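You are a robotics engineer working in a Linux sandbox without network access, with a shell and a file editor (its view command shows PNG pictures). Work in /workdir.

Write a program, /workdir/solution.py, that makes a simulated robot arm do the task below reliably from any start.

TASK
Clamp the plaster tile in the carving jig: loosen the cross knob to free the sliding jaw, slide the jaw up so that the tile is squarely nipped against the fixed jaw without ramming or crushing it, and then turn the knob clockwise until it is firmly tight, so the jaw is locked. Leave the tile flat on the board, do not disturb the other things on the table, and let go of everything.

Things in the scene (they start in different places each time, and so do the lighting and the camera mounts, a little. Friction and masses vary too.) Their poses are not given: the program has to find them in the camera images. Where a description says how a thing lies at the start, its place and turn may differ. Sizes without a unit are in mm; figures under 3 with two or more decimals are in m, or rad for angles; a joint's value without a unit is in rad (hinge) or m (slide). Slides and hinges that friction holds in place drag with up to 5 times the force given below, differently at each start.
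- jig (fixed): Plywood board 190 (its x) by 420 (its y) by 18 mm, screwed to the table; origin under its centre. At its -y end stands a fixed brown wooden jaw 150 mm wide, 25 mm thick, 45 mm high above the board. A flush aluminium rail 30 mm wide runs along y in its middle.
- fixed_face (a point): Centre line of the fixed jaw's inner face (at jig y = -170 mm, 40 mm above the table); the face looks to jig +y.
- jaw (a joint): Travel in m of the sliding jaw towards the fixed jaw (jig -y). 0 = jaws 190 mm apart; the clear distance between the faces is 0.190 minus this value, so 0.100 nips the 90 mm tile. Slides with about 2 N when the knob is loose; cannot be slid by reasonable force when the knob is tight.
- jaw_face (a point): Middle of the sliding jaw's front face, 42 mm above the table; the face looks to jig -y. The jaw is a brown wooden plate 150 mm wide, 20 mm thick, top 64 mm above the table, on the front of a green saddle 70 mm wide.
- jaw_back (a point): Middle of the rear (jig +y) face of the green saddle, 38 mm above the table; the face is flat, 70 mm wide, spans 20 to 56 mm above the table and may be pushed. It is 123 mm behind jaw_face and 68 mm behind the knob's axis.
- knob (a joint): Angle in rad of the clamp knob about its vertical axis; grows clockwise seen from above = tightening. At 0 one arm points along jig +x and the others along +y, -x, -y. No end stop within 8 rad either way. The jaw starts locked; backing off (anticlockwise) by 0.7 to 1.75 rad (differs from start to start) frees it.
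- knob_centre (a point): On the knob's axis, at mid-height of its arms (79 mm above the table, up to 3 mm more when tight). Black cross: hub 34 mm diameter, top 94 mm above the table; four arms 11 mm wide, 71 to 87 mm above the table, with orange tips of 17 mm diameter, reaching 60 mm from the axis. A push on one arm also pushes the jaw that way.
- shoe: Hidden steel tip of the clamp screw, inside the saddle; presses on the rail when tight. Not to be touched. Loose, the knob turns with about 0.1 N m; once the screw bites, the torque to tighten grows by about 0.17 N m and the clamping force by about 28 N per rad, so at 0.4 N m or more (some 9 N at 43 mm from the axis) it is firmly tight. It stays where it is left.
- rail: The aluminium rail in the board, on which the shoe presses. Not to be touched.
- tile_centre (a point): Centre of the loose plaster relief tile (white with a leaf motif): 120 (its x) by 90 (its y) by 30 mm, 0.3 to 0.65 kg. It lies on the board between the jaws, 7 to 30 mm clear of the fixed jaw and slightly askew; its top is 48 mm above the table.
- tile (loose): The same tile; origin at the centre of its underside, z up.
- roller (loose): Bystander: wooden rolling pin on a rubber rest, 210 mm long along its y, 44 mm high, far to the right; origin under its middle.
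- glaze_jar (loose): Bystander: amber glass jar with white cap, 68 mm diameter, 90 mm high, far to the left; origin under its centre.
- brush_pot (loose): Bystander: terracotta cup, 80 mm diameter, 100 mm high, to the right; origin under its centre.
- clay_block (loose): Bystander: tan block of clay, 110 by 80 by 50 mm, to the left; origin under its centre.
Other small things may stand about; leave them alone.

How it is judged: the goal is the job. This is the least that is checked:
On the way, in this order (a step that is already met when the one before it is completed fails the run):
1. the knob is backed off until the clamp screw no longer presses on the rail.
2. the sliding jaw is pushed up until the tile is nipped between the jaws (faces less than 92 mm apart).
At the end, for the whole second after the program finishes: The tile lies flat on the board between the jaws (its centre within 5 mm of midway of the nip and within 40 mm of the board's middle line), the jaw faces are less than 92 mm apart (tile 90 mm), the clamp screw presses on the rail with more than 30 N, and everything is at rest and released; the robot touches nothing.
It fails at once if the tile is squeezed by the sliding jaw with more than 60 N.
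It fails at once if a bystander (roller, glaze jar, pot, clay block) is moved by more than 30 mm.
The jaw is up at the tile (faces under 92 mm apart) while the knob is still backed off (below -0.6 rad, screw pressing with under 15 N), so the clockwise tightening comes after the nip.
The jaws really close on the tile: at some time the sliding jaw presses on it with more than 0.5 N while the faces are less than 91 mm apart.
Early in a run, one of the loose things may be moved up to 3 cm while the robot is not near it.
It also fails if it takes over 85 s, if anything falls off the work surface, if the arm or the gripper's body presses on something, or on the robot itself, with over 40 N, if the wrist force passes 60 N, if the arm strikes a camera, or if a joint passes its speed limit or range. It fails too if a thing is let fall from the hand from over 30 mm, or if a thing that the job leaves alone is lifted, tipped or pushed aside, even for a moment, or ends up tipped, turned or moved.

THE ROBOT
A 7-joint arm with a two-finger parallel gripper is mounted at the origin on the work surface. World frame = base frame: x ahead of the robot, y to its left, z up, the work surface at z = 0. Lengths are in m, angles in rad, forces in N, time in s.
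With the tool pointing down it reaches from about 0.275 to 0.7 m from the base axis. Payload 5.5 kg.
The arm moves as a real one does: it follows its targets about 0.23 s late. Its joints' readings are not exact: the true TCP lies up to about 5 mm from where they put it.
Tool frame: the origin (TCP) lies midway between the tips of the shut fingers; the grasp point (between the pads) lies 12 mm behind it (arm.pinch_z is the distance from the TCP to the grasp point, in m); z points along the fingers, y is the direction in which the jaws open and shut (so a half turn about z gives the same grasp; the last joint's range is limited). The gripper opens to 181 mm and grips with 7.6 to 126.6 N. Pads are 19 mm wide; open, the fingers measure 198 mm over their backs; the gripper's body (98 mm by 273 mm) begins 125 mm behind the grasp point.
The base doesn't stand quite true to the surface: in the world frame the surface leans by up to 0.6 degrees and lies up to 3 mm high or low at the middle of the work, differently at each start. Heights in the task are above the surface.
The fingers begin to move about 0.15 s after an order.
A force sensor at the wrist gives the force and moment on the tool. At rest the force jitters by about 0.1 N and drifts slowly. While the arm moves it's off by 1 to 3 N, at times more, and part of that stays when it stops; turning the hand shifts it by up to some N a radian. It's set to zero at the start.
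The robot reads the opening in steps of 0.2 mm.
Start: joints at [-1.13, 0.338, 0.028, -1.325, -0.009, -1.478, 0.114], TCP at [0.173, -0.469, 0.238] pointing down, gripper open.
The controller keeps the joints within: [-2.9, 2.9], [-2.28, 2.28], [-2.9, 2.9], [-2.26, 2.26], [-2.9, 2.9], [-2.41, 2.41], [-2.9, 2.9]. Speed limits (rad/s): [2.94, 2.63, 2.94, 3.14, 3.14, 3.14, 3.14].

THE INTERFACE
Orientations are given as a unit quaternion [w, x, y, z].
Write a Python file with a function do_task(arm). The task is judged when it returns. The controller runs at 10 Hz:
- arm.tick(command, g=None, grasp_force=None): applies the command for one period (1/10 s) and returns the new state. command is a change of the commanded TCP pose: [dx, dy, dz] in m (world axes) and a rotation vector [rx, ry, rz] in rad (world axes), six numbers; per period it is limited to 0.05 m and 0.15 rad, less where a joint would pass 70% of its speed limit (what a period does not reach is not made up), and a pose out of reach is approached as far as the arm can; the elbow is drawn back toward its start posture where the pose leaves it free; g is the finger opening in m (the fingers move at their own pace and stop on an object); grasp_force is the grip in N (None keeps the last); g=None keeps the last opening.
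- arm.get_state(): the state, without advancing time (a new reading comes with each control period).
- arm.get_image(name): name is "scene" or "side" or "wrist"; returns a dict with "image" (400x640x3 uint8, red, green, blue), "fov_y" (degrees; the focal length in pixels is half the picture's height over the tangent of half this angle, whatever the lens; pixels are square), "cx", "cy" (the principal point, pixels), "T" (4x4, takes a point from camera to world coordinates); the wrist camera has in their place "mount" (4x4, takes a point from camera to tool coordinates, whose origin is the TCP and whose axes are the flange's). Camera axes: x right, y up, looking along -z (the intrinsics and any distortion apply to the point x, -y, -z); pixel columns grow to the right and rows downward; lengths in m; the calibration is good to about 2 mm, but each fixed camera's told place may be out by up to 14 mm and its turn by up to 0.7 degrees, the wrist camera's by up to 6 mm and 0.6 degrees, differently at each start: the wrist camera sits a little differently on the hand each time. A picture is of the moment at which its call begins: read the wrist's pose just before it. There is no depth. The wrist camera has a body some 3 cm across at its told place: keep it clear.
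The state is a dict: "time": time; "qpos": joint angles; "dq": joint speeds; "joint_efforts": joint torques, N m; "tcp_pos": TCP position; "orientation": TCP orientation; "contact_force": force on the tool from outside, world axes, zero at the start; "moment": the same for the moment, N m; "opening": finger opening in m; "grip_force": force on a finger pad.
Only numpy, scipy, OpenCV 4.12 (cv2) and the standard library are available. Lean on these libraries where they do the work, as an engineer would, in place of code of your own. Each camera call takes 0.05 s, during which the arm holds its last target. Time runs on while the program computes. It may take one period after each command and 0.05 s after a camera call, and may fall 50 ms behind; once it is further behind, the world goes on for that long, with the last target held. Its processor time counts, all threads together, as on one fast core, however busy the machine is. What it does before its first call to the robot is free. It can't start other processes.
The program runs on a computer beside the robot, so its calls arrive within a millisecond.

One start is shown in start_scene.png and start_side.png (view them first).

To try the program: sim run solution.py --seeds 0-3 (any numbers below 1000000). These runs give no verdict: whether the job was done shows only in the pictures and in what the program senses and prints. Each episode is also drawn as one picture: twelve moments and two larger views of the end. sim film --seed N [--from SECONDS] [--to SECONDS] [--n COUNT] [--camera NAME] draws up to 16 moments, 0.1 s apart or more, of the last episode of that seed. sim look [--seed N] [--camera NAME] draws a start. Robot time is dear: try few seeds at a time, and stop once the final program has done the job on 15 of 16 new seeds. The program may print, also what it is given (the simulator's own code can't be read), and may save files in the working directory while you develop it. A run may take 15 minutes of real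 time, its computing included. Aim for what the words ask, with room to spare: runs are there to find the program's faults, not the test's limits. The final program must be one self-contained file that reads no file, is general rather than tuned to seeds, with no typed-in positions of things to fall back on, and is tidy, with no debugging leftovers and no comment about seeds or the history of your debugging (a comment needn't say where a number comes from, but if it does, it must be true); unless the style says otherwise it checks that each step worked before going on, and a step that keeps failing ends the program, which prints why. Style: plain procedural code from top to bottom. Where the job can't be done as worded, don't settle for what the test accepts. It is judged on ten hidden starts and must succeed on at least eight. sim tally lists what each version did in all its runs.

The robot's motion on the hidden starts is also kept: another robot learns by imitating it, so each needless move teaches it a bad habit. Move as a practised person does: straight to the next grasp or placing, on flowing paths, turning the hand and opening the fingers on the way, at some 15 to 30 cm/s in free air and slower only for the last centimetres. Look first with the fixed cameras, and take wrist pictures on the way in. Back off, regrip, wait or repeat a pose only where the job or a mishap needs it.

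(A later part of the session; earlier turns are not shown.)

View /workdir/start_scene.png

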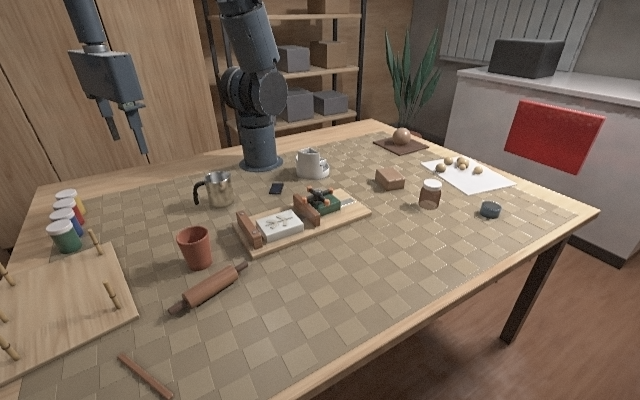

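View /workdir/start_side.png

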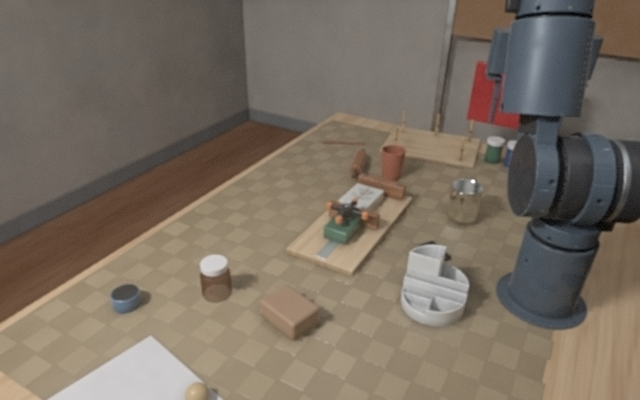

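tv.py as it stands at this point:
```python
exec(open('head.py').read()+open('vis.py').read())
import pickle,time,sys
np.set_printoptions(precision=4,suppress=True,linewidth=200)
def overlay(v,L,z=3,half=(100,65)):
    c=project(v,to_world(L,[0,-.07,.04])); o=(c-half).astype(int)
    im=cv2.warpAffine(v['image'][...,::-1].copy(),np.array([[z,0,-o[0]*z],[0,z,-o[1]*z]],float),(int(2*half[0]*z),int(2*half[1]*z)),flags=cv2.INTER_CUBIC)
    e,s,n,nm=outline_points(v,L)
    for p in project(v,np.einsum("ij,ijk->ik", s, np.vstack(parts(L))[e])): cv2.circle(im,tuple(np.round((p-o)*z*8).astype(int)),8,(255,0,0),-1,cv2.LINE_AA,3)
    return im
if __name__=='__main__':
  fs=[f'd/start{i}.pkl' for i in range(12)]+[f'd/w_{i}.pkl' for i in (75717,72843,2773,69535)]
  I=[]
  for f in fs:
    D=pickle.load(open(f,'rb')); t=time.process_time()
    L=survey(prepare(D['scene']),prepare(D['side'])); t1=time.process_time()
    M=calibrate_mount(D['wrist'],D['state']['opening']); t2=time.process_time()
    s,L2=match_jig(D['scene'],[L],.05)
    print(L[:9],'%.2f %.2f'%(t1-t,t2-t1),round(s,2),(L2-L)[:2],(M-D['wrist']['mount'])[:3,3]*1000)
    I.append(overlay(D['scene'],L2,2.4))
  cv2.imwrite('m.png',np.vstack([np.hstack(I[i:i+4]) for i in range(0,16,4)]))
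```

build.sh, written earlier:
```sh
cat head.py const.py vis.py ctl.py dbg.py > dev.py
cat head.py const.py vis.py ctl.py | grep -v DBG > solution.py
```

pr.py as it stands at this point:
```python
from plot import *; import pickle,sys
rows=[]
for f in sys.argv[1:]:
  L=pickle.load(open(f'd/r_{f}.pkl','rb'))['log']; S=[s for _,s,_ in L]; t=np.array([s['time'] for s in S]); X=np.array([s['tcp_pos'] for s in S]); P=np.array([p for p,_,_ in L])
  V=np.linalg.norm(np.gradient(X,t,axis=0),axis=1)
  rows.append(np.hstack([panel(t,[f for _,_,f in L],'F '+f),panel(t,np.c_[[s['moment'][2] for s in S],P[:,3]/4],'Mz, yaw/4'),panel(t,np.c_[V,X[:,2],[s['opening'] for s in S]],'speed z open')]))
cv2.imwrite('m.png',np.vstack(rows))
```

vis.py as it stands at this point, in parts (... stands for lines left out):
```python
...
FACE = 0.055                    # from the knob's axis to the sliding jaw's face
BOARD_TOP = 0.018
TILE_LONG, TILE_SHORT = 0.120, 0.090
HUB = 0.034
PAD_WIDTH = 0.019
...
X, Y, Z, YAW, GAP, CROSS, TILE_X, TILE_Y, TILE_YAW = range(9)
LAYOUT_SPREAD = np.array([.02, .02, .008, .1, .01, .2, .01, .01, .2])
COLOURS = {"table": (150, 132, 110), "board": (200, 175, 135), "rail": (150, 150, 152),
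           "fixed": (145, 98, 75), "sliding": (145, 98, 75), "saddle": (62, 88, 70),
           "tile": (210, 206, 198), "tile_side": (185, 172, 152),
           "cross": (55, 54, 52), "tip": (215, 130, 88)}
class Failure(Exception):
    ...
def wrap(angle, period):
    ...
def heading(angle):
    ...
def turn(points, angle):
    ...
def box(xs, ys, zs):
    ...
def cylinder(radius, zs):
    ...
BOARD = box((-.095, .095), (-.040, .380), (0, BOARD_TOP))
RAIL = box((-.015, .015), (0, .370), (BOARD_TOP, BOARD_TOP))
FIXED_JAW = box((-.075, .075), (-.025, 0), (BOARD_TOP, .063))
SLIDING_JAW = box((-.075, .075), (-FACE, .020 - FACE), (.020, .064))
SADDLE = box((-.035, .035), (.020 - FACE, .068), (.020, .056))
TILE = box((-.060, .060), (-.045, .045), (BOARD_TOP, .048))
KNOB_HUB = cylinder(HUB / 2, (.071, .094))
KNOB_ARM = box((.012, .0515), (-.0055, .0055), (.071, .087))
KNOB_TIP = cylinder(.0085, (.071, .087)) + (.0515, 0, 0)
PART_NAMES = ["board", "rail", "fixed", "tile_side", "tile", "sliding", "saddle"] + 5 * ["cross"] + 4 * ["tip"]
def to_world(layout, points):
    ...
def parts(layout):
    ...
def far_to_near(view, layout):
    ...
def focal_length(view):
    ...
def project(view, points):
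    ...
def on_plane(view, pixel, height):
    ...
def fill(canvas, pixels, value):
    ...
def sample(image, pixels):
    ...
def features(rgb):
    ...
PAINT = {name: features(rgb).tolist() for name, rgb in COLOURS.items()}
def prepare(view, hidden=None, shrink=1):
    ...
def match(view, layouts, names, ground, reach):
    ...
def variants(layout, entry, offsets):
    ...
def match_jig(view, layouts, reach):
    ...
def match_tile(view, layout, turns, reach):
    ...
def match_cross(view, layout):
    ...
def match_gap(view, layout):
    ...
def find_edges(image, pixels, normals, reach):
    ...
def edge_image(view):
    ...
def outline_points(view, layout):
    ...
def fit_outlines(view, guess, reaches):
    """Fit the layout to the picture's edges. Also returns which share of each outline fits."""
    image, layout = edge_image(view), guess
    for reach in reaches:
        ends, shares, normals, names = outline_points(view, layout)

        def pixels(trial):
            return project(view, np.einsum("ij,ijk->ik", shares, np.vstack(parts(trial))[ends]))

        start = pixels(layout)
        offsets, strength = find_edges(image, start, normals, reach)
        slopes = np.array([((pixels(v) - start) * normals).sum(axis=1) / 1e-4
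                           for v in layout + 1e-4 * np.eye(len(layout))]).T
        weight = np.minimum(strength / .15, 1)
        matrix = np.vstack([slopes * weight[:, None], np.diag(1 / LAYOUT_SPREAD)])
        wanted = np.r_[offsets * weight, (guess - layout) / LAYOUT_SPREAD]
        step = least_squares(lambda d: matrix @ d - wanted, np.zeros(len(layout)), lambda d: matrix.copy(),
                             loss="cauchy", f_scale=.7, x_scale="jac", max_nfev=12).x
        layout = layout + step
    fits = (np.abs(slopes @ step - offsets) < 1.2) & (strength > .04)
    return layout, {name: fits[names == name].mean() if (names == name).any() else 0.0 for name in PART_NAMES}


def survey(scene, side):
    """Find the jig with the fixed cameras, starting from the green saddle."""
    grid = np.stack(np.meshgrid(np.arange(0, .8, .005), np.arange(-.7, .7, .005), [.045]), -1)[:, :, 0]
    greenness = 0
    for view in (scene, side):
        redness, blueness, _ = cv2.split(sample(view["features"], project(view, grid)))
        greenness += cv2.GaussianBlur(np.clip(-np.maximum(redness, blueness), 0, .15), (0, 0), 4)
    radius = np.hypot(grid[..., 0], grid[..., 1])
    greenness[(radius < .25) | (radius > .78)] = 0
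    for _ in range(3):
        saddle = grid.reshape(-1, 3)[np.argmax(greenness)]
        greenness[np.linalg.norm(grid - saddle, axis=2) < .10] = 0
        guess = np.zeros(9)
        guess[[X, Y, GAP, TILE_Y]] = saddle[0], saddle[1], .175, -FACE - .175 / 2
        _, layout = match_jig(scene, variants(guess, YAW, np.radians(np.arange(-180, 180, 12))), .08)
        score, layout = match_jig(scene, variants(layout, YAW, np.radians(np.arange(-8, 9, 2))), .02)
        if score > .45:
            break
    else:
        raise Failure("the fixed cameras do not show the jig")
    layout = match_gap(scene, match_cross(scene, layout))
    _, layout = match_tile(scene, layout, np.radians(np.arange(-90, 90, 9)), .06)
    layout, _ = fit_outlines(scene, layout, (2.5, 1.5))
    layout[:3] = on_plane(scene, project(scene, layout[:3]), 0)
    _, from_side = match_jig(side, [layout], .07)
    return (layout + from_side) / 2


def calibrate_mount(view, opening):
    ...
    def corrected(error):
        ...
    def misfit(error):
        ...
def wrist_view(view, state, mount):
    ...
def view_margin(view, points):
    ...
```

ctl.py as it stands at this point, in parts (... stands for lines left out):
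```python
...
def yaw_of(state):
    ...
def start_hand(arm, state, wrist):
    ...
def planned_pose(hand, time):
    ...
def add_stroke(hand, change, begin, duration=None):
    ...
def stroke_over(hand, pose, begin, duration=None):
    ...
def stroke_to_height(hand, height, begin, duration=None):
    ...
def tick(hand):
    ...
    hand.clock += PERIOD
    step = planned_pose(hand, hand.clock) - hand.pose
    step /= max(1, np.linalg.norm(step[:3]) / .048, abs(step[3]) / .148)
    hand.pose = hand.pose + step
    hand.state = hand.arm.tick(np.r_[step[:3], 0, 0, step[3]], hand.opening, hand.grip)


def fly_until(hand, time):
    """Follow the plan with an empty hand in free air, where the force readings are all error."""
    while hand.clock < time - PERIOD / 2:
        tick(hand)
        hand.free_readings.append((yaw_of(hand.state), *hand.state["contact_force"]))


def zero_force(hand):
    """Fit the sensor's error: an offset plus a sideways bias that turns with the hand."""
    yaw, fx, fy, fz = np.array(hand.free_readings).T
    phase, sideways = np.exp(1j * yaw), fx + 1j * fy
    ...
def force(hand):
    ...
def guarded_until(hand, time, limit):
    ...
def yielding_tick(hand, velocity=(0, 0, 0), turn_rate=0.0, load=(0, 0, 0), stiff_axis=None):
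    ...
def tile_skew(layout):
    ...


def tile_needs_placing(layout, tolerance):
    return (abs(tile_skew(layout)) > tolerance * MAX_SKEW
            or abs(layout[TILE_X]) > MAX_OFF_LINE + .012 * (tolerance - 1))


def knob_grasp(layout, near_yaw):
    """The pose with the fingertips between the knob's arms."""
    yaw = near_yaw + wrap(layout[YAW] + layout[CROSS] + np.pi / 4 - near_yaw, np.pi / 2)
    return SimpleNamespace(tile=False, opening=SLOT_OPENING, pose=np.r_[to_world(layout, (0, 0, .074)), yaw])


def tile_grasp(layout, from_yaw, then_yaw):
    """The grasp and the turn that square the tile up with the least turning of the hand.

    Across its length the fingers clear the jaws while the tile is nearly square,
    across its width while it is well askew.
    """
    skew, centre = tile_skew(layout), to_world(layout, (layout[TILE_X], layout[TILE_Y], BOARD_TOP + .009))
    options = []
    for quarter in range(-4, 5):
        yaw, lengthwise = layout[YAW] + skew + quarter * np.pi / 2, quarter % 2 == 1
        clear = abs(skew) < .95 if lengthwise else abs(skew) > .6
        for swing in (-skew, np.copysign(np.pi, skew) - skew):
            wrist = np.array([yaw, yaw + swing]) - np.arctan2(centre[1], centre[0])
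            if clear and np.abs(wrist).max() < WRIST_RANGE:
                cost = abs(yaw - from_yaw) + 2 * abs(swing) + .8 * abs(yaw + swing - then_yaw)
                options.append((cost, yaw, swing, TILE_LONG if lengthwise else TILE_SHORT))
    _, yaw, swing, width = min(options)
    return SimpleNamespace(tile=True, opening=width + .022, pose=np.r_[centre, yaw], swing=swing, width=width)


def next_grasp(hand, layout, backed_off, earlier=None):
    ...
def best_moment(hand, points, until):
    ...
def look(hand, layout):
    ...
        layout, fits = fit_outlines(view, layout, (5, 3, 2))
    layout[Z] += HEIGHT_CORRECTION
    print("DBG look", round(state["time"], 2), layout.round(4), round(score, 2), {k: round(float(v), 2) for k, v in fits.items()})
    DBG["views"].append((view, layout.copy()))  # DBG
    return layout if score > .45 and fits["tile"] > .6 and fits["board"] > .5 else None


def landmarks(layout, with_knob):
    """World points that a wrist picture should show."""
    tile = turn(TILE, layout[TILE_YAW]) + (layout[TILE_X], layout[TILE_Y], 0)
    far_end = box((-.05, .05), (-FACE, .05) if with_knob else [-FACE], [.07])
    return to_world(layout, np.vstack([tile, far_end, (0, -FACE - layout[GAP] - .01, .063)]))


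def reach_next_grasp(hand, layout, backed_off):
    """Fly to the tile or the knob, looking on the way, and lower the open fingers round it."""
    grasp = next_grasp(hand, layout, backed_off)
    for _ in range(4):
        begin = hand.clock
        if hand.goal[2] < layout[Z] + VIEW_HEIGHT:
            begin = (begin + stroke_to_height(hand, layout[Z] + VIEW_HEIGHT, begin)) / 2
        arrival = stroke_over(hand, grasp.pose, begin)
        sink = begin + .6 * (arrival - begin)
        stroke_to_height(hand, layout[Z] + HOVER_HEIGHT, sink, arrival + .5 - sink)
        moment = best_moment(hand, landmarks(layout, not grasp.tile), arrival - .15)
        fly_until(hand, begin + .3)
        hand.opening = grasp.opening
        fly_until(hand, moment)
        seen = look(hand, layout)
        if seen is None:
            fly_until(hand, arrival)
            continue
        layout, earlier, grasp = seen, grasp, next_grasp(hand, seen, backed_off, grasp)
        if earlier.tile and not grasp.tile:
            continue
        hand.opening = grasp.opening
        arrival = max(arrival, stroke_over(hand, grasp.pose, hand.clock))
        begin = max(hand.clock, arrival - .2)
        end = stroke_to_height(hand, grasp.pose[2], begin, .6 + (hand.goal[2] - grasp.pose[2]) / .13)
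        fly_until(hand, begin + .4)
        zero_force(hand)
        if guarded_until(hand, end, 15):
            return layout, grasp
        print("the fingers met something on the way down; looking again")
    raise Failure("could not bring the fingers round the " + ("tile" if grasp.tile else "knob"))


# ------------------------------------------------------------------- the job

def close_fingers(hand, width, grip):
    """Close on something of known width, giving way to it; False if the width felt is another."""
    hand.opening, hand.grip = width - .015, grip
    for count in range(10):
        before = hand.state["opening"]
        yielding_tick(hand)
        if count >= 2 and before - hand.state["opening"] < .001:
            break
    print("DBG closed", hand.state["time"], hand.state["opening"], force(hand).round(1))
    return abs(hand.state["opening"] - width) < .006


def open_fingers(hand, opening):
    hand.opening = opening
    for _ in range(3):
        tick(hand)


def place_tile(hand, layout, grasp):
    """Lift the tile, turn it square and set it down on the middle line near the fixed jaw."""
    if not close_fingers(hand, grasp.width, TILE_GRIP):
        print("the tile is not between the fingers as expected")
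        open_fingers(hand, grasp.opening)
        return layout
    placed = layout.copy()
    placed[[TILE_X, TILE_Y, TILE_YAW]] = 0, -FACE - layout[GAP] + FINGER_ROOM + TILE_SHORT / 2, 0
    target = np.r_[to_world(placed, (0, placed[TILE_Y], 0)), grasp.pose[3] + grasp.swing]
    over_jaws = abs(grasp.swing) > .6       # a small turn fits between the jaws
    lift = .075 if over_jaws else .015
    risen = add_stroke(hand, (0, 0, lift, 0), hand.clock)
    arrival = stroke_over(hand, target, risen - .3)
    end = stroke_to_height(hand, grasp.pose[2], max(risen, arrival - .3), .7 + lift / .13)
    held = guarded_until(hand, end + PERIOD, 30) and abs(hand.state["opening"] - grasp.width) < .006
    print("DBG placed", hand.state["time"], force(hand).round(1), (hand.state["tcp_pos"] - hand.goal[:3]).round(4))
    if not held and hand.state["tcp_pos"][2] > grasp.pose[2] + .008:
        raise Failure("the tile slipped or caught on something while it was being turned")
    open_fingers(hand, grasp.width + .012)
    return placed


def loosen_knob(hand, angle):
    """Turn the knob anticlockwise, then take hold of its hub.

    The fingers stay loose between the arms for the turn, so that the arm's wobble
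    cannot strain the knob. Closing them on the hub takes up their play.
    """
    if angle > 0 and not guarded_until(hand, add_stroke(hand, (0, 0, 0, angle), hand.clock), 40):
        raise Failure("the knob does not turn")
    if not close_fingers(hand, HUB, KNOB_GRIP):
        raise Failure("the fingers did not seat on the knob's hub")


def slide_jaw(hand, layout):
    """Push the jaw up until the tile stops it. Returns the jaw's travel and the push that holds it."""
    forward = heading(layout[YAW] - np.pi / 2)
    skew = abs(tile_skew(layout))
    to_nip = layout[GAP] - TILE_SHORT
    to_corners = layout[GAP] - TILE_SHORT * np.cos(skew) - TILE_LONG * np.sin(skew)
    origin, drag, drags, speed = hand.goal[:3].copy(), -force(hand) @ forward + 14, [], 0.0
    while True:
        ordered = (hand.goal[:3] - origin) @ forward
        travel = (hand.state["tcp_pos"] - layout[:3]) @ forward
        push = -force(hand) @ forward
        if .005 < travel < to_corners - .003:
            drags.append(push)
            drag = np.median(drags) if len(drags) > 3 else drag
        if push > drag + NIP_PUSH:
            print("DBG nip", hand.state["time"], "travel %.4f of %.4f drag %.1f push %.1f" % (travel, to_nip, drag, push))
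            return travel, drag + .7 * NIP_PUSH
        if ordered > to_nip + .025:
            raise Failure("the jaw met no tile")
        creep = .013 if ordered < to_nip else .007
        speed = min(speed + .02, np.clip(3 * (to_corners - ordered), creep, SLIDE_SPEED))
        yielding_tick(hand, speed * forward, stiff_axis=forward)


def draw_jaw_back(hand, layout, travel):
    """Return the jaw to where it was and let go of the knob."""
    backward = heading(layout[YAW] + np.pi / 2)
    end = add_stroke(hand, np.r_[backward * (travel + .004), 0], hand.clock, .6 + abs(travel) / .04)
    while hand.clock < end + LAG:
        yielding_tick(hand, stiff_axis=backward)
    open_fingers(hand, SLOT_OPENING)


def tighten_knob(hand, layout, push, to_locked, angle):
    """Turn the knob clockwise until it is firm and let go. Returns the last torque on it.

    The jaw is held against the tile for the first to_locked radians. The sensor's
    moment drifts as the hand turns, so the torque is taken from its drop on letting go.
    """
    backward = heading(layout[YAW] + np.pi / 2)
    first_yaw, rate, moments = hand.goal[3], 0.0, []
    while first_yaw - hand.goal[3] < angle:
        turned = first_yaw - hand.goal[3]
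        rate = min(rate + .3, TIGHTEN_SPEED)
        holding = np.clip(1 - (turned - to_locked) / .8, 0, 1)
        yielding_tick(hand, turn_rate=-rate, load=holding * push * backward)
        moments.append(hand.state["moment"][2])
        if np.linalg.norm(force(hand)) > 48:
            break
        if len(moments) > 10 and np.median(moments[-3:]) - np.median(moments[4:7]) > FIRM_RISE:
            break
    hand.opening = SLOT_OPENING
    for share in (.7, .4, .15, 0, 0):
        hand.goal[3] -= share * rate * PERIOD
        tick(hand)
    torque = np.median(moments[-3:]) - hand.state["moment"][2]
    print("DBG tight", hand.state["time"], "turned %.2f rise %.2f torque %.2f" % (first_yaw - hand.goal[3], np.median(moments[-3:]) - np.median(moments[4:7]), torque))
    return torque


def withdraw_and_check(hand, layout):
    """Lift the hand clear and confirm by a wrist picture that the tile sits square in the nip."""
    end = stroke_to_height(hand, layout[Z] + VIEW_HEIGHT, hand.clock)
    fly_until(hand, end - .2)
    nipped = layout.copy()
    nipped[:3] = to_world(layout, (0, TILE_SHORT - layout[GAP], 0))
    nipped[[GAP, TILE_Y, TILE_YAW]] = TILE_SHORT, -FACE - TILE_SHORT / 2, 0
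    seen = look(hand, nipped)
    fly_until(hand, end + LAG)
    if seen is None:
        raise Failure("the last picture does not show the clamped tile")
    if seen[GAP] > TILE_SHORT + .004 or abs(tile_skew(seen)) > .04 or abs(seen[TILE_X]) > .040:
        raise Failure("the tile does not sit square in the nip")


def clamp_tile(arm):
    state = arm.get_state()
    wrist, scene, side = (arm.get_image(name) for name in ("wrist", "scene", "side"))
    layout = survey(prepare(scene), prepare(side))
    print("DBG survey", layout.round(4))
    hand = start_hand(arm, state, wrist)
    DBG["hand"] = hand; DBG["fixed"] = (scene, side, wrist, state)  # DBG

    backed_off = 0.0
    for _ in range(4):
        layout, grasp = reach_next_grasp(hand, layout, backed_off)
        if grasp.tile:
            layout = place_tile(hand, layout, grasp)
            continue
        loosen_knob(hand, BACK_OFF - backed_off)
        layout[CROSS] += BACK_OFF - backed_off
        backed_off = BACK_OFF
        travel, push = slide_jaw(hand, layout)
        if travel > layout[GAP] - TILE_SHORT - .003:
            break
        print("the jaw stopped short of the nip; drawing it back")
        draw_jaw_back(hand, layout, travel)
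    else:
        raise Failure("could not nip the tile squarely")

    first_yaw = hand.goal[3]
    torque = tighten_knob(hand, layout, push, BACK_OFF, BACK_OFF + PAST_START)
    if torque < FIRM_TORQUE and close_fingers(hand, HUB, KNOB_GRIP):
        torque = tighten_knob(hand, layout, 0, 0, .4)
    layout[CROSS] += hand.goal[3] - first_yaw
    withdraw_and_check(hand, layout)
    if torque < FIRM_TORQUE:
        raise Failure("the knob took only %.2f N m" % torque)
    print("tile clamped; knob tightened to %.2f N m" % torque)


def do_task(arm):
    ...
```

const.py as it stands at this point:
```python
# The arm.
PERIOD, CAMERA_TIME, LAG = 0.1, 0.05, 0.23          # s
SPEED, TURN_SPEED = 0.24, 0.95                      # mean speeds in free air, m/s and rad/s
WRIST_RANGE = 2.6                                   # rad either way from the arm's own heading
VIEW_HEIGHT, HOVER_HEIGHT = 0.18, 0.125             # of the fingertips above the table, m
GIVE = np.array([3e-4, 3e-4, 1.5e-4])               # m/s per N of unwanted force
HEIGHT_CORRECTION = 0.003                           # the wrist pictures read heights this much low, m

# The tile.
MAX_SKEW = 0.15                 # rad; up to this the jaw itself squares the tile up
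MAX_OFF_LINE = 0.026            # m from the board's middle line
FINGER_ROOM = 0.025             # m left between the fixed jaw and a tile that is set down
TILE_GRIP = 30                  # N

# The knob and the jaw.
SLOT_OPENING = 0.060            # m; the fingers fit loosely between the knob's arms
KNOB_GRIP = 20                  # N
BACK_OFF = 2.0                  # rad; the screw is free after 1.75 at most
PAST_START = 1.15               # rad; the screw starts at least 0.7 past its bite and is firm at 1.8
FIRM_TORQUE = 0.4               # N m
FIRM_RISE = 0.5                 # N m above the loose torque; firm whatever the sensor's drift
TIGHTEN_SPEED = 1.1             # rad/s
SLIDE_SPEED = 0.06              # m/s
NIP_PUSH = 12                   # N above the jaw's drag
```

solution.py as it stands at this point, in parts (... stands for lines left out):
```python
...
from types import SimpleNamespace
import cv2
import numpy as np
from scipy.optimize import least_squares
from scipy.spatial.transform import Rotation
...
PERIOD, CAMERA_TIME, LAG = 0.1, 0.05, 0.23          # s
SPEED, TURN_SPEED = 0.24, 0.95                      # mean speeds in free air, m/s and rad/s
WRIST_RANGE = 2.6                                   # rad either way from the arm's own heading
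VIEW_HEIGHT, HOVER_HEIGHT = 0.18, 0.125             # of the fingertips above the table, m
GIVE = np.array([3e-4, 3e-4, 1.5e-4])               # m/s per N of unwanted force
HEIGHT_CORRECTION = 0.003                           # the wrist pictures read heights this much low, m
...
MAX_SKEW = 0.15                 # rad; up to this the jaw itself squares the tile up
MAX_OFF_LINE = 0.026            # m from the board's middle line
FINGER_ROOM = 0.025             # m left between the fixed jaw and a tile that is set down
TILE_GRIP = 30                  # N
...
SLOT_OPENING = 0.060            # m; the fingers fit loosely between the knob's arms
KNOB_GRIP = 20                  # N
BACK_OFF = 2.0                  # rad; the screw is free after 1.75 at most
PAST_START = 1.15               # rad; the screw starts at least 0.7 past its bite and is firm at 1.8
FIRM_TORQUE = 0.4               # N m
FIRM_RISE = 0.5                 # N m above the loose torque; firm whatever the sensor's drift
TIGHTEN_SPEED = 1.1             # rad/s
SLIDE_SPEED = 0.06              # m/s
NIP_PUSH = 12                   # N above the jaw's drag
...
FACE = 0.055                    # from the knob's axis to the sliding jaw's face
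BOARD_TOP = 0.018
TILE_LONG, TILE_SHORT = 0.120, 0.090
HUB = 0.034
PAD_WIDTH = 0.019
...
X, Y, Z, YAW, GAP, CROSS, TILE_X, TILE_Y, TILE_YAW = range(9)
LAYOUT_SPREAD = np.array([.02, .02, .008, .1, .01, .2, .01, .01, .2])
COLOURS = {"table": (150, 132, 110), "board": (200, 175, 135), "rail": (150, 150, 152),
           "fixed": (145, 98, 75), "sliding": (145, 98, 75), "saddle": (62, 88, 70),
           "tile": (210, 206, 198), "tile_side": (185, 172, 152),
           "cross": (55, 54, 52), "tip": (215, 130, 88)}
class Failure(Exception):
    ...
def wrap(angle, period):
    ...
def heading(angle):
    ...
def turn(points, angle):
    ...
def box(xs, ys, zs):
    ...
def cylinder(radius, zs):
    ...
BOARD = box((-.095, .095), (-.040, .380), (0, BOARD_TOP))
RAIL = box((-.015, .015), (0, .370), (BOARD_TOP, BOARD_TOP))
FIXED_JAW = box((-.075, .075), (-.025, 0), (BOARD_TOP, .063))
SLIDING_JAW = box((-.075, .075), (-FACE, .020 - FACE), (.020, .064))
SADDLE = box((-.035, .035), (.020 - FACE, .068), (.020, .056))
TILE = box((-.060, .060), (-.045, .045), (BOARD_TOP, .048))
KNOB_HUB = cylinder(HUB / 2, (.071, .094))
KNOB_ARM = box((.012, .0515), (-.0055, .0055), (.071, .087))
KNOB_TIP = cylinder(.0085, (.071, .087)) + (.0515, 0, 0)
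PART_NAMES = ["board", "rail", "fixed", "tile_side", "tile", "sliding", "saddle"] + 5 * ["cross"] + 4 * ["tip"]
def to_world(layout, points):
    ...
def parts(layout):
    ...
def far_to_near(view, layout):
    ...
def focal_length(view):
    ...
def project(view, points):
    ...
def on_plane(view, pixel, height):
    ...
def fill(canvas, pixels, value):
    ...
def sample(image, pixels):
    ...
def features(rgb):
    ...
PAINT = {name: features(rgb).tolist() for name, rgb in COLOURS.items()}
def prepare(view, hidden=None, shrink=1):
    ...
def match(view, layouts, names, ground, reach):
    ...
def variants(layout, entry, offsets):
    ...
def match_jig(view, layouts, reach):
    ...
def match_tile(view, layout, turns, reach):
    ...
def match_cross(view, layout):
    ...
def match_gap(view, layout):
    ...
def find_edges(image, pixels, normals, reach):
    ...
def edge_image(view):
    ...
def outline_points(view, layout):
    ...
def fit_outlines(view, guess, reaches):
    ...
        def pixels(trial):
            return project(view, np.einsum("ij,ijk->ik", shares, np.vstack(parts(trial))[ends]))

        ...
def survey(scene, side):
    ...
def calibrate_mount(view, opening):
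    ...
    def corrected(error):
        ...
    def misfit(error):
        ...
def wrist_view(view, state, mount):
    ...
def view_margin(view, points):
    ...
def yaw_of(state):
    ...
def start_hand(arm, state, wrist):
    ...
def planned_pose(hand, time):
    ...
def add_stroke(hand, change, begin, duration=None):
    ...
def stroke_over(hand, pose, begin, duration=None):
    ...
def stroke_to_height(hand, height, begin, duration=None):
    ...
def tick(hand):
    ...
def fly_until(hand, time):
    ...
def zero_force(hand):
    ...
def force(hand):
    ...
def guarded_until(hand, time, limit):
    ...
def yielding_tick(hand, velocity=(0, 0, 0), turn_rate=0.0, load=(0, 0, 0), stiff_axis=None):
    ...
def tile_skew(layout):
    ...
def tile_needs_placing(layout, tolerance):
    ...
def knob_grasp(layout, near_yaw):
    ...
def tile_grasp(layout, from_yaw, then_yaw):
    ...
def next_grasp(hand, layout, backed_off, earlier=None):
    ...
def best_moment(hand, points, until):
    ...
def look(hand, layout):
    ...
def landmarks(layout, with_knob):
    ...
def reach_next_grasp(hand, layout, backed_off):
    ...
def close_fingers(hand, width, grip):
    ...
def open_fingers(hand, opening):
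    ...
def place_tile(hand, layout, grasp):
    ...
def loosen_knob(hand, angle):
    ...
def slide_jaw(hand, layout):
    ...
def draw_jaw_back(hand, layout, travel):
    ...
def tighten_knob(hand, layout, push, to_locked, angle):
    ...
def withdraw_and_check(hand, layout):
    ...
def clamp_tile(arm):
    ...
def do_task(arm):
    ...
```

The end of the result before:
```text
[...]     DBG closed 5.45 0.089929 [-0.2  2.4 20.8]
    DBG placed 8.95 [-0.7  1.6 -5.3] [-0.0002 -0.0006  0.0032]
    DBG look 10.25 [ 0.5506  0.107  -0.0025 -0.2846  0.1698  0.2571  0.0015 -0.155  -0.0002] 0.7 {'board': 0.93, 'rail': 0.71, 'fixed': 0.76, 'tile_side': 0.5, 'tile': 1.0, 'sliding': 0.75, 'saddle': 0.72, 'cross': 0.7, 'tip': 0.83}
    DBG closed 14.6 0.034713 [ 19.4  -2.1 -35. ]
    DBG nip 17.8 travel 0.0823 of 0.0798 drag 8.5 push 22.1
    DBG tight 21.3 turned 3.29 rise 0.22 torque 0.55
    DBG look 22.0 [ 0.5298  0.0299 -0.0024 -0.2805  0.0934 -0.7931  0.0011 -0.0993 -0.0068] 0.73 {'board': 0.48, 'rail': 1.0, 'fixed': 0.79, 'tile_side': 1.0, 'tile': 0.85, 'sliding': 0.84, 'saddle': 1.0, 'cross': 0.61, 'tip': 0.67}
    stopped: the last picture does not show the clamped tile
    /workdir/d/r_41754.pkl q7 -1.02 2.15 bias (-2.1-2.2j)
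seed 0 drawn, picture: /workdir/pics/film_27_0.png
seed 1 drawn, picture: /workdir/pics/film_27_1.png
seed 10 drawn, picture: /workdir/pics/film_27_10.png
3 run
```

```bash
cd /workdir; python3 pr.py 8222 32493 41754
```

View /workdir/m.png

View /workdir/pics/film_27_10.png

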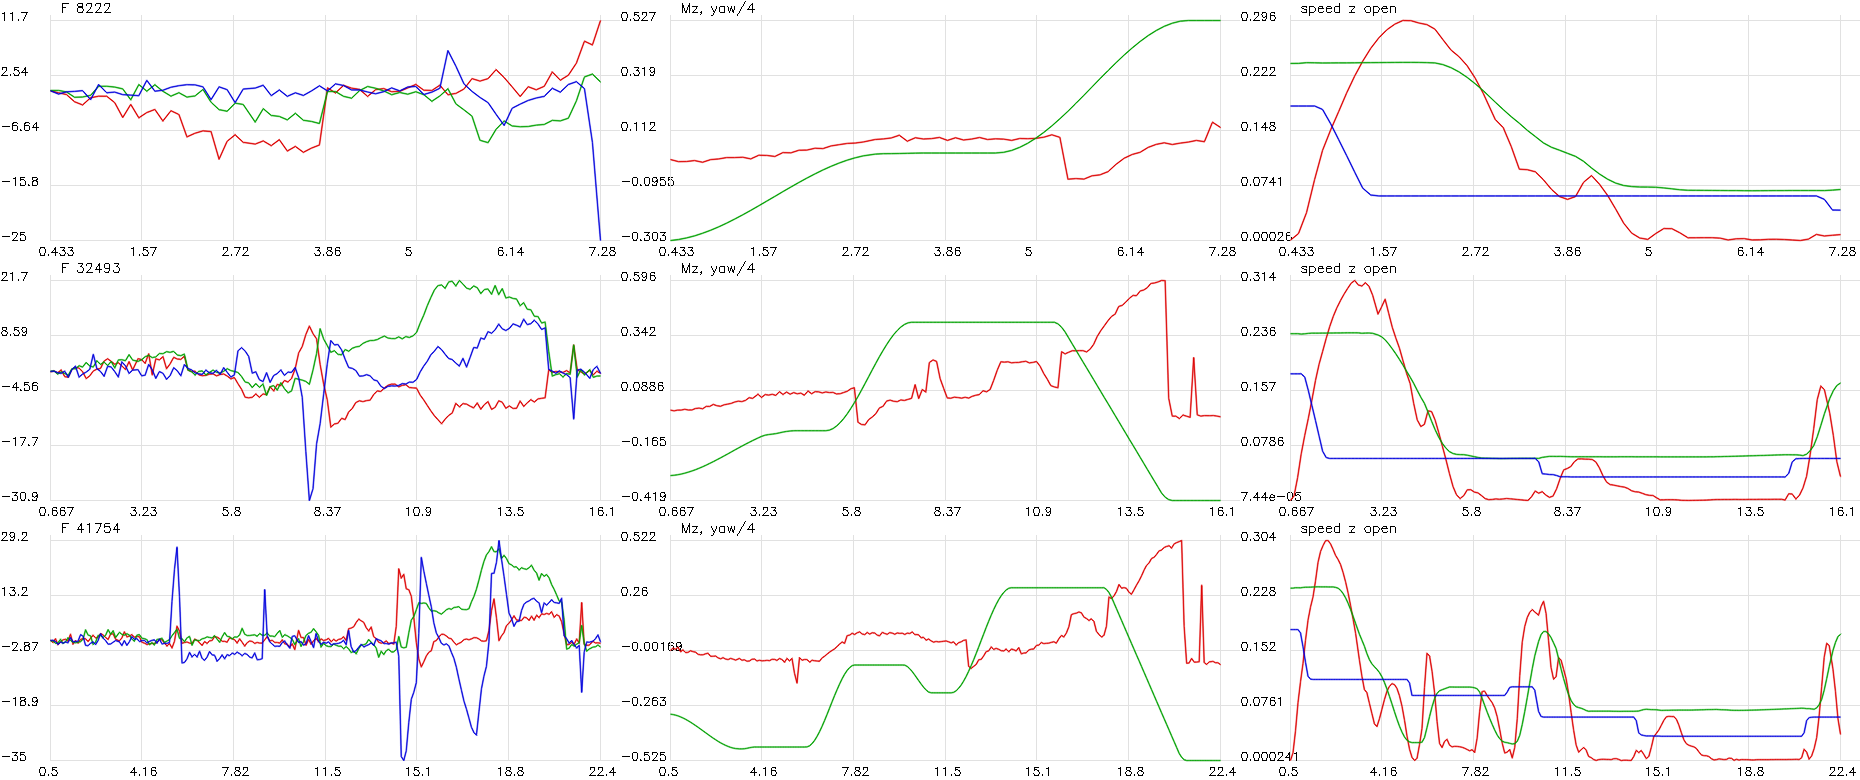

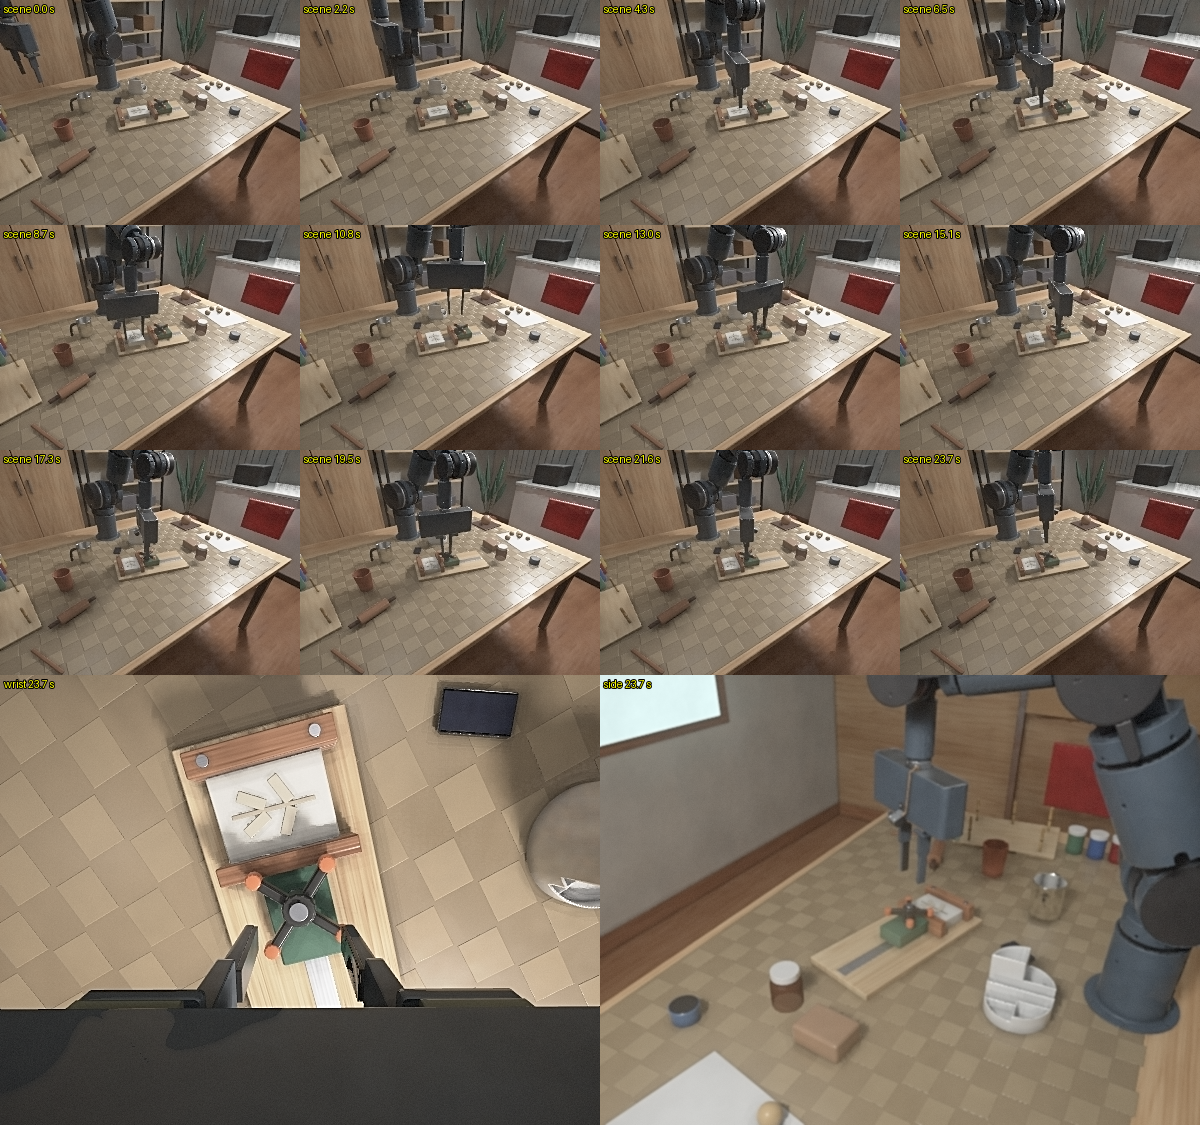

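```bash
cd /workdir; cat > pv.py <<'E'
from tv import *
I=[]
for f in sys.argv[1:]:
  for v,L in pickle.load(open(f'd/r_{f}.pkl','rb'))['views']:
    L=L.copy(); L[2]-=.003
    im=v['image'][:310,:,::-1].copy(); e,s,n,nm=outline_points(v,L)
    for p in project(v,np.einsum("ij,ijk->ik", s, np.vstack(parts(L))[e])): cv2.circle(im,tuple(np.round(p*8).astype(int)),6,(255,0,0),-1,cv2.LINE_AA,3)
    cv2.putText(im,f,(5,305),0,.5,(0,255,0)); I.append(im)
while len(I)%3: I.append(I[0]*0)
cv2.imwrite('m2.png',np.vstack([np.hstack(I[i:i+3]) for i in range(0,len(I),3)]))
E
python3 pv.py 8222 32493 41754
```

View /workdir/m2.png

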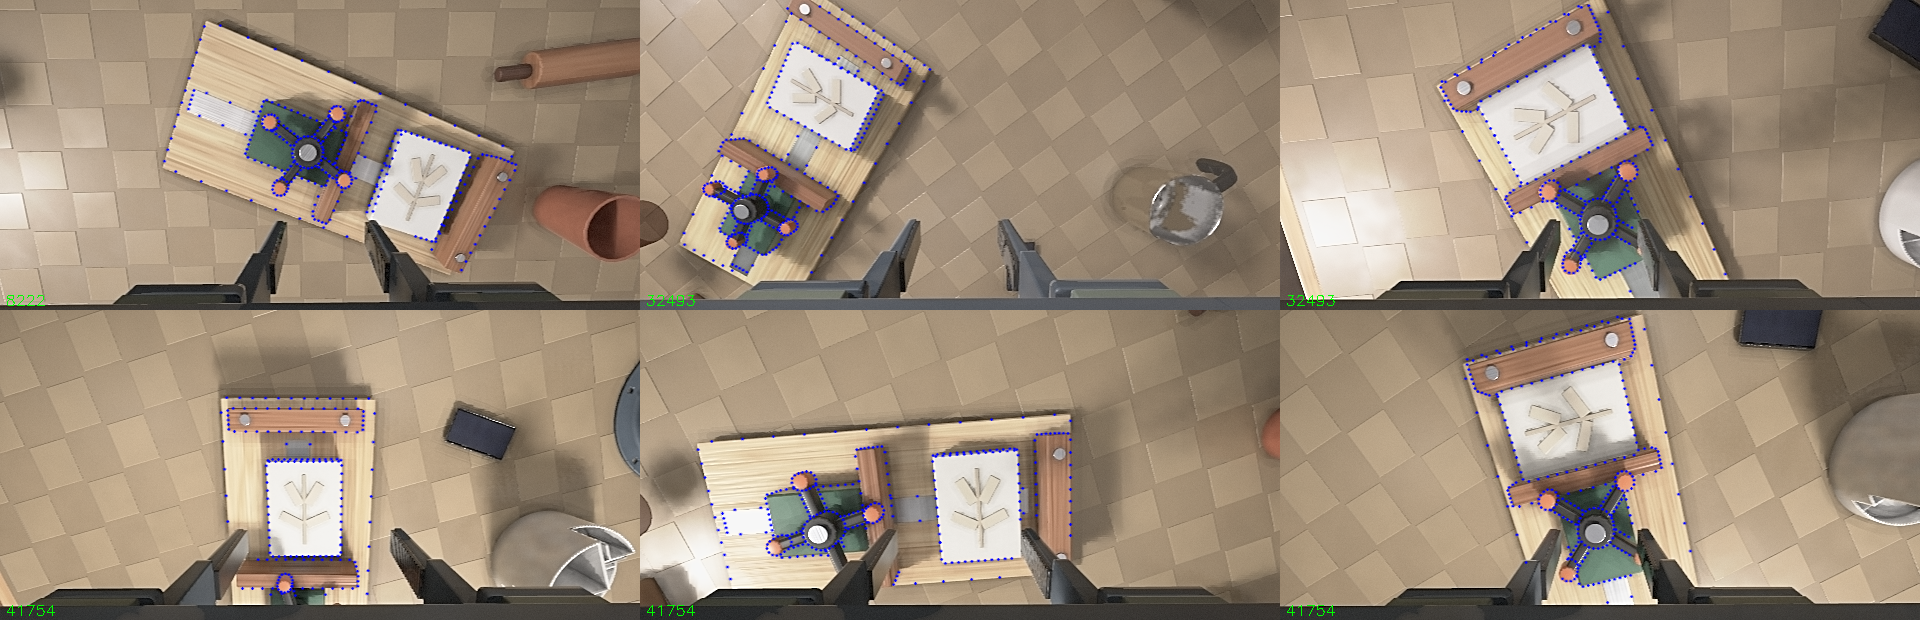

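```bash
cd /workdir; python3 - <<'E'
s=open('vis.py').read()
s=s.replace('''    return layout, {name: fits[names == name].mean() if (names == name).any() else 0.0 for name in PART_NAMES}''','''    tile = names == "tile"
    return layout, fits.mean(), fits[tile].sum() / max(tile.sum(), 10)''')
s=s.replace('"""Fit the layout to the picture\'s edges. Also returns which share of each outline fits."""','"""Fit the layout to the picture\'s edges. Also returns the shares that fit, of all and of the tile\'s."""')
s=s.replace("layout, _ = fit_outlines(scene, layout, (2.5, 1.5))","layout = fit_outlines(scene, layout, (2.5, 1.5))[0]")
open('vis.py','w').write(s)
s=open('ctl.py').read()
a=s.index('def look('); b=s.index('def landmarks')
s=s[:a]+'''def take_picture(hand):
    view = wrist_view(hand.arm.get_image("wrist"), hand.state, hand.mount)
    hand.clock += CAMERA_TIME
    fly_on(hand)
    return view


def look(hand, layout):
    """Search a wrist picture for the layout, moving on meanwhile. None if it does not fit."""
    view = take_picture(hand)
    score, layout = match_jig(view, variants(layout, YAW, (-.04, 0, .04)), .05)
    if view_margin(view, to_world(layout, KNOB_HUB)) > 30:
        layout = match_cross(view, layout)
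    if view_margin(view, to_world(layout, [(0, -FACE - layout[GAP], .063)])) > 30:
        layout = match_gap(view, layout)
    for turns in (np.arange(-18, 19, 6), np.arange(-90, 90, 9)):
        fly_on(hand)
        _, layout = match_tile(view, layout, np.radians(turns), .045)
        layout, all_fit, tile_fit = fit_outlines(view, layout, (5, 3, 2))
        print("DBG look", round(hand.state["time"], 2), layout.round(4), "%.2f %.2f %.2f" % (score, all_fit, tile_fit))
        DBG["views"].append((view, layout.copy()))  # DBG
        if score > .45 and all_fit > .55 and tile_fit > .65:
            return layout
    return None


def look_closer(hand, layout):
    """Trim a known layout by a close wrist picture."""
    view = take_picture(hand)  # DBG
    trimmed, all_fit, _ = fit_outlines(view, layout, (6, 3, 2))
    print("DBG close", round(hand.state["time"], 2), (trimmed - layout).round(4), "%.2f" % all_fit)
    DBG["views"].append((view, trimmed.copy()))  # DBG
    return trimmed if all_fit > .55 else layout


'''.replace("view = take_picture(hand)  # DBG","view = take_picture(hand)")+s[b:]
s=s.replace('''def fly_until(hand, time):
    """Follow the plan with an empty hand in free air, where the force readings are all error."""
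    while hand.clock < time - PERIOD / 2:
        tick(hand)
        hand.free_readings.append((yaw_of(hand.state), *hand.state["contact_force"]))
''','''def fly_on(hand):
    """One period with an empty hand in free air, where the force reading is all error."""
    tick(hand)
    hand.free_readings.append((yaw_of(hand.state), *hand.state["contact_force"]))


def fly_until(hand, time):
    while hand.clock < time - PERIOD / 2:
        fly_on(hand)
''')
s=s.replace('''        begin = max(hand.clock, arrival - .2)
        end = stroke_to_height(hand, grasp.pose[2], begin, .6 + (hand.goal[2] - grasp.pose[2]) / .13)
        fly_until(hand, begin + .4)
        zero_force(hand)
        if guarded_until(hand, end, 15):
''','''        begin = max(hand.clock, arrival - .35)
        end = stroke_to_height(hand, grasp.pose[2], begin, .65 + (hand.goal[2] - grasp.pose[2]) / .13)
        fly_until(hand, arrival)
        layout = look_closer(hand, layout)
        grasp.pose[:3] = grasp_point(layout, grasp.tile)
        end = max(end, add_stroke(hand, grasp.pose - hand.goal, hand.clock))
        zero_force(hand)
        if guarded_until(hand, end, 15):
''')
s=s.replace('''def knob_grasp(''','''def grasp_point(layout, tile):
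    """Where the fingertips go: a little above the board, or level with the knob's arms."""
    point = (layout[TILE_X], layout[TILE_Y], BOARD_TOP + .009) if tile else (0, 0, .075)
    return to_world(layout, point) + (0, 0, HEIGHT_CORRECTION)


def knob_grasp(''')
s=s.replace("pose=np.r_[to_world(layout, (0, 0, .074)), yaw]","pose=np.r_[grasp_point(layout, False), yaw]")
s=s.replace("to_world(layout, (layout[TILE_X], layout[TILE_Y], BOARD_TOP + .009))\n","grasp_point(layout, True)\n")
a=s.index('def close_fingers'); b=s.index('def open_fingers')
s=s[:a]+'''def close_fingers(hand, width, grip):
    """Close on something of about this width, giving way to it. Returns the width felt."""
    hand.opening, hand.grip = width - .015, grip
    for count in range(10):
        before = hand.state["opening"]
        yielding_tick(hand)
        if count >= 2 and before - hand.state["opening"] < .001:
            break
    print("DBG closed", hand.state["time"], hand.state["opening"], force(hand).round(1))
    return hand.state["opening"]


'''+s[b:]
s=s.replace('''    if not close_fingers(hand, grasp.width, TILE_GRIP):
''','''    guarded_until(hand, hand.clock + LAG, 15)
    if abs(close_fingers(hand, grasp.width, TILE_GRIP) - grasp.width) > .005:
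''')
s=s.replace("guarded_until(hand, end + PERIOD, 30)","guarded_until(hand, end + LAG, 30)")
a=s.index('def loosen_knob'); b=s.index('def slide_jaw')
s=s[:a]+'''def grip_hub(hand):
    if not HUB - .003 < close_fingers(hand, HUB, KNOB_GRIP) < SLOT_OPENING + .002:
        raise Failure("the fingers did not close on the knob's hub")


def loosen_knob(hand, angle):
    """Turn the knob anticlockwise with the fingers loose between its arms.

    The hand rises and sinks some mm as a turn begins and ends; a grip would strain against that.
    """
    end = add_stroke(hand, (0, 0, 0, angle), hand.clock)
    if not guarded_until(hand, end + 2 * LAG, 40):
        raise Failure("the knob does not turn")


'''+s[b:]
s=s.replace('''        loosen_knob(hand, BACK_OFF - backed_off)
        layout[CROSS] += BACK_OFF - backed_off
        backed_off = BACK_OFF
''','''        if not backed_off:
            loosen_knob(hand, BACK_OFF)
            backed_off = BACK_OFF
            layout[CROSS] += BACK_OFF
        grip_hub(hand)
''')
s=s.replace('''    if torque < FIRM_TORQUE and close_fingers(hand, HUB, KNOB_GRIP):
''','''    if torque < FIRM_TORQUE:
        grip_hub(hand)
''')
s=s.replace('''    hand.opening = SLOT_OPENING
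    for share in (.7, .4, .15, 0, 0):''','''    hand.opening = RELEASE_OPENING
    for share in (.6, .25, 0, 0):''')
s=s.replace("    open_fingers(hand, SLOT_OPENING)","    open_fingers(hand, RELEASE_OPENING)").replace("TILE_SHORT + .004 or","TILE_SHORT + .007 or")
s=s.replace("stroke_to_height(hand, layout[Z] + VIEW_HEIGHT, hand.clock)\n    fly_until(hand, end - .2)","stroke_to_height(hand, layout[Z] + VIEW_HEIGHT, hand.clock)\n    fly_until(hand, end - PERIOD)")
open('ctl.py','w').write(s)
s=open('const.py').read()
s=s.replace("SLOT_OPENING = 0.060            # m; the fingers fit loosely between the knob's arms","SLOT_OPENING = 0.054            # m; the fingers fit loosely between the knob's arms\nRELEASE_OPENING = 0.085         # m")
s=s.replace("KNOB_GRIP = 20 ","KNOB_GRIP = 12 ").replace("BACK_OFF = 2.0                  # rad; the screw is free after 1.75 at most","BACK_OFF = 2.15                 # rad; the screw is free after 1.75 at most, the fingers' play is 0.25")
open('const.py','w').write(s)
E
sed -i 's/L=L.copy(); L\[2\]-=.003/pass/' pv.py; sh build.sh; sim run dev.py --seeds 0,5,10,23
```

```text
seed 0: ran (16.98 s, 0.18 s of it while the program computed)
  peaks (forces smoothed over 0.04 s; joint_speed as a share of its limit): {'wrist_N': 25.0, 'joint_speed': 0.37}
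  printed:
    DBG survey [ 0.5461 -0.0576  0.     -0.3831  0.157  -0.3044  0.0076 -0.1445  0.0478]
    DBG look 3.08 [ 0.5614 -0.0757 -0.0061 -0.3951  0.1558 -0.2824  0.0057 -0.1455  0.0718] 0.82 0.83 1.00
    DBG close 3.73 [-0.0002 -0.0002 -0.0003  0.0011 -0.      0.008  -0.0001 -0.0005 -0.0077] 0.78
    DBG closed 7.7333 0.035931 [4.1 1.2 3. ]
    DBG nip 11.0333 travel 0.0680 of 0.0657 drag 8.3 push 22.2
    DBG tight 14.6333 turned 3.46 rise 0.38 torque 0.69
    DBG look 15.68 [ 0.537  -0.1371 -0.0062 -0.3911  0.0926 -1.3855  0.0049 -0.0993  0.0005] 0.72 0.80 0.98
    tile clamped; knob tightened to 0.69 N m
    /workdir/d/r_8222.pkl q7 -2.38 0.94 bias (-6.3+4.2j)
seed 5: ran (23.16 s, 0.26 s of it while the program computed)
  peaks (forces smoothed over 0.04 s; joint_speed as a share of its limit): {'wrist_N': 26.81, 'joint_speed': 0.37}
  printed:
    DBG survey [ 0.6481 -0.0078  0.     -0.1646  0.188   0.0847 -0.0034 -0.1481 -0.3894]
    DBG look 3.16 [ 0.6483 -0.0123 -0.0114 -0.1755  0.1854  0.0847 -0.006  -0.1448 -0.3903] 0.50 0.90 1.00
    DBG close 3.81 [-0.0002 -0.0003 -0.0002 -0.0005  0.0002  0.      0.0001  0.0004  0.0018] 0.83
    DBG closed 5.3083 0.11977 [0.5 0.8 5.5]
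    DBG placed 7.0083 [ 0.8 -0.4 -5.7] [ 0.0001 -0.0018  0.0009]
    DBG look 9.16 [ 0.6469 -0.0094 -0.0108 -0.174   0.1886  0.0794  0.0004 -0.178  -0.0011] 0.71 0.82 0.77
    DBG close 9.81 [-0.0006 -0.0008 -0.0003  0.002   0.0002  0.0042 -0.0003 -0.0005 -0.0033] 0.80
    DBG closed 13.7083 0.033901 [  8.3  -2.4 -13.5]
    DBG nip 17.1083 travel 0.1004 of 0.0988 drag 9.7 push 22.0
    DBG tight 20.7083 turned 3.46 rise 0.11 torque 0.57
    DBG look 21.76 [ 0.6315 -0.107  -0.0107 -0.1768  0.0921 -1.0232  0.0002 -0.0991  0.0038] 0.72 0.77 0.90
    tile clamped; knob tightened to 0.57 N m
    /workdir/d/r_23126.pkl q7 -1.29 2.07 bias (-3.5+0.7j)
seed 10: ran (24.55 s, 0.25 s of it while the program computed)
  peaks (forces smoothed over 0.04 s; joint_speed as a share of its limit): {'wrist_N': 37.91, 'joint_speed': 0.37}
  printed:
    DBG survey [ 0.552   0.1258  0.     -0.282   0.1683  0.2855 -0.0071 -0.1295 -1.5983]
    DBG look 3.35 [ 0.5518  0.1078 -0.0063 -0.2835  0.1708  0.2765 -0.0088 -0.1313 -1.5605] 0.61 0.86 1.00
    DBG close 4.0 [ 0.0008  0.0011 -0.0005 -0.0024  0.0011 -0.0161 -0.0001 -0.0011  0.0035] 0.93
    DBG closed 5.6 0.089929 [ 3.6  1.8 18.3]
    DBG placed 9.2 [ 0.   1.6 -4.7] [-0.0003 -0.0005  0.0016]
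    DBG look 10.75 [ 0.5506  0.1069 -0.0056 -0.2846  0.1697  0.2605 -0.0001 -0.155   0.0006] 0.71 0.78 1.00
    DBG close 11.4 [-0.0001 -0.0003 -0.0001 -0.0001  0.0002 -0.0061  0.     -0.0005  0.0004] 0.83
    DBG closed 15.3 0.033901 [-5.6 -2.6 20.5]
    DBG nip 18.6 travel 0.0817 of 0.0799 drag 8.7 push 21.6
    DBG tight 22.2 turned 3.46 rise 0.22 torque 0.59
    DBG look 23.25 [ 0.5298  0.0298 -0.0054 -0.2857  0.0939 -0.8296  0.0001 -0.0993  0.0005] 0.73 0.78 0.85
    tile clamped; knob tightened to 0.59 N m
    /workdir/d/r_41754.pkl q7 -1.18 2.15 bias (-2-2.3j)
seed 23: ran (17.51 s, 0.31 s of it while the program computed)
  peaks (forces smoothed over 0.04 s; joint_speed as a share of its limit): {'wrist_N': 31.56, 'joint_speed': 0.38}
  printed:
    DBG survey [ 0.6534  0.1531  0.     -0.3193  0.1633 -0.239  -0.0064 -0.148  -0.0208]
    DBG look 3.91 [ 0.6543  0.147  -0.005  -0.3125  0.1648 -0.2452 -0.0071 -0.1499 -0.0152] 0.74 0.83 0.92
    DBG close 4.56 [-0.0004 -0.0004 -0.0009  0.0004 -0.0009 -0.0011 -0.     -0.0004 -0.0137] 0.82
    DBG closed 8.4583 0.034713 [ 6.5  1.1 -4.5]
    DBG nip 11.4583 travel 0.0738 of 0.0739 drag 7.1 push 20.8
    DBG tight 13.7583 turned 2.03 rise 0.53 torque 0.37
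    DBG closed 14.2583 0.043848 [  8.5   0.8 -16.3]
    DBG tight 15.1583 turned 0.49 rise -0.03 torque 0.43
    DBG look 16.21 [ 0.6311  0.0766 -0.0055 -0.3134  0.1018 -0.2674 -0.0068 -0.1083 -0.0057] 0.55 0.72 0.91
    stopped: the tile does not sit square in the nip
    /workdir/d/r_80434.pkl q7 -2.10 0.35 bias (1.1+6.6j)
seed 0 drawn, picture: /workdir/pics/film_31_0.png
seed 5 drawn, picture: /workdir/pics/film_31_5.png
seed 10 drawn, picture: /workdir/pics/film_31_10.png
seed 23 drawn, picture: /workdir/pics/film_31_23.png
4 run
```

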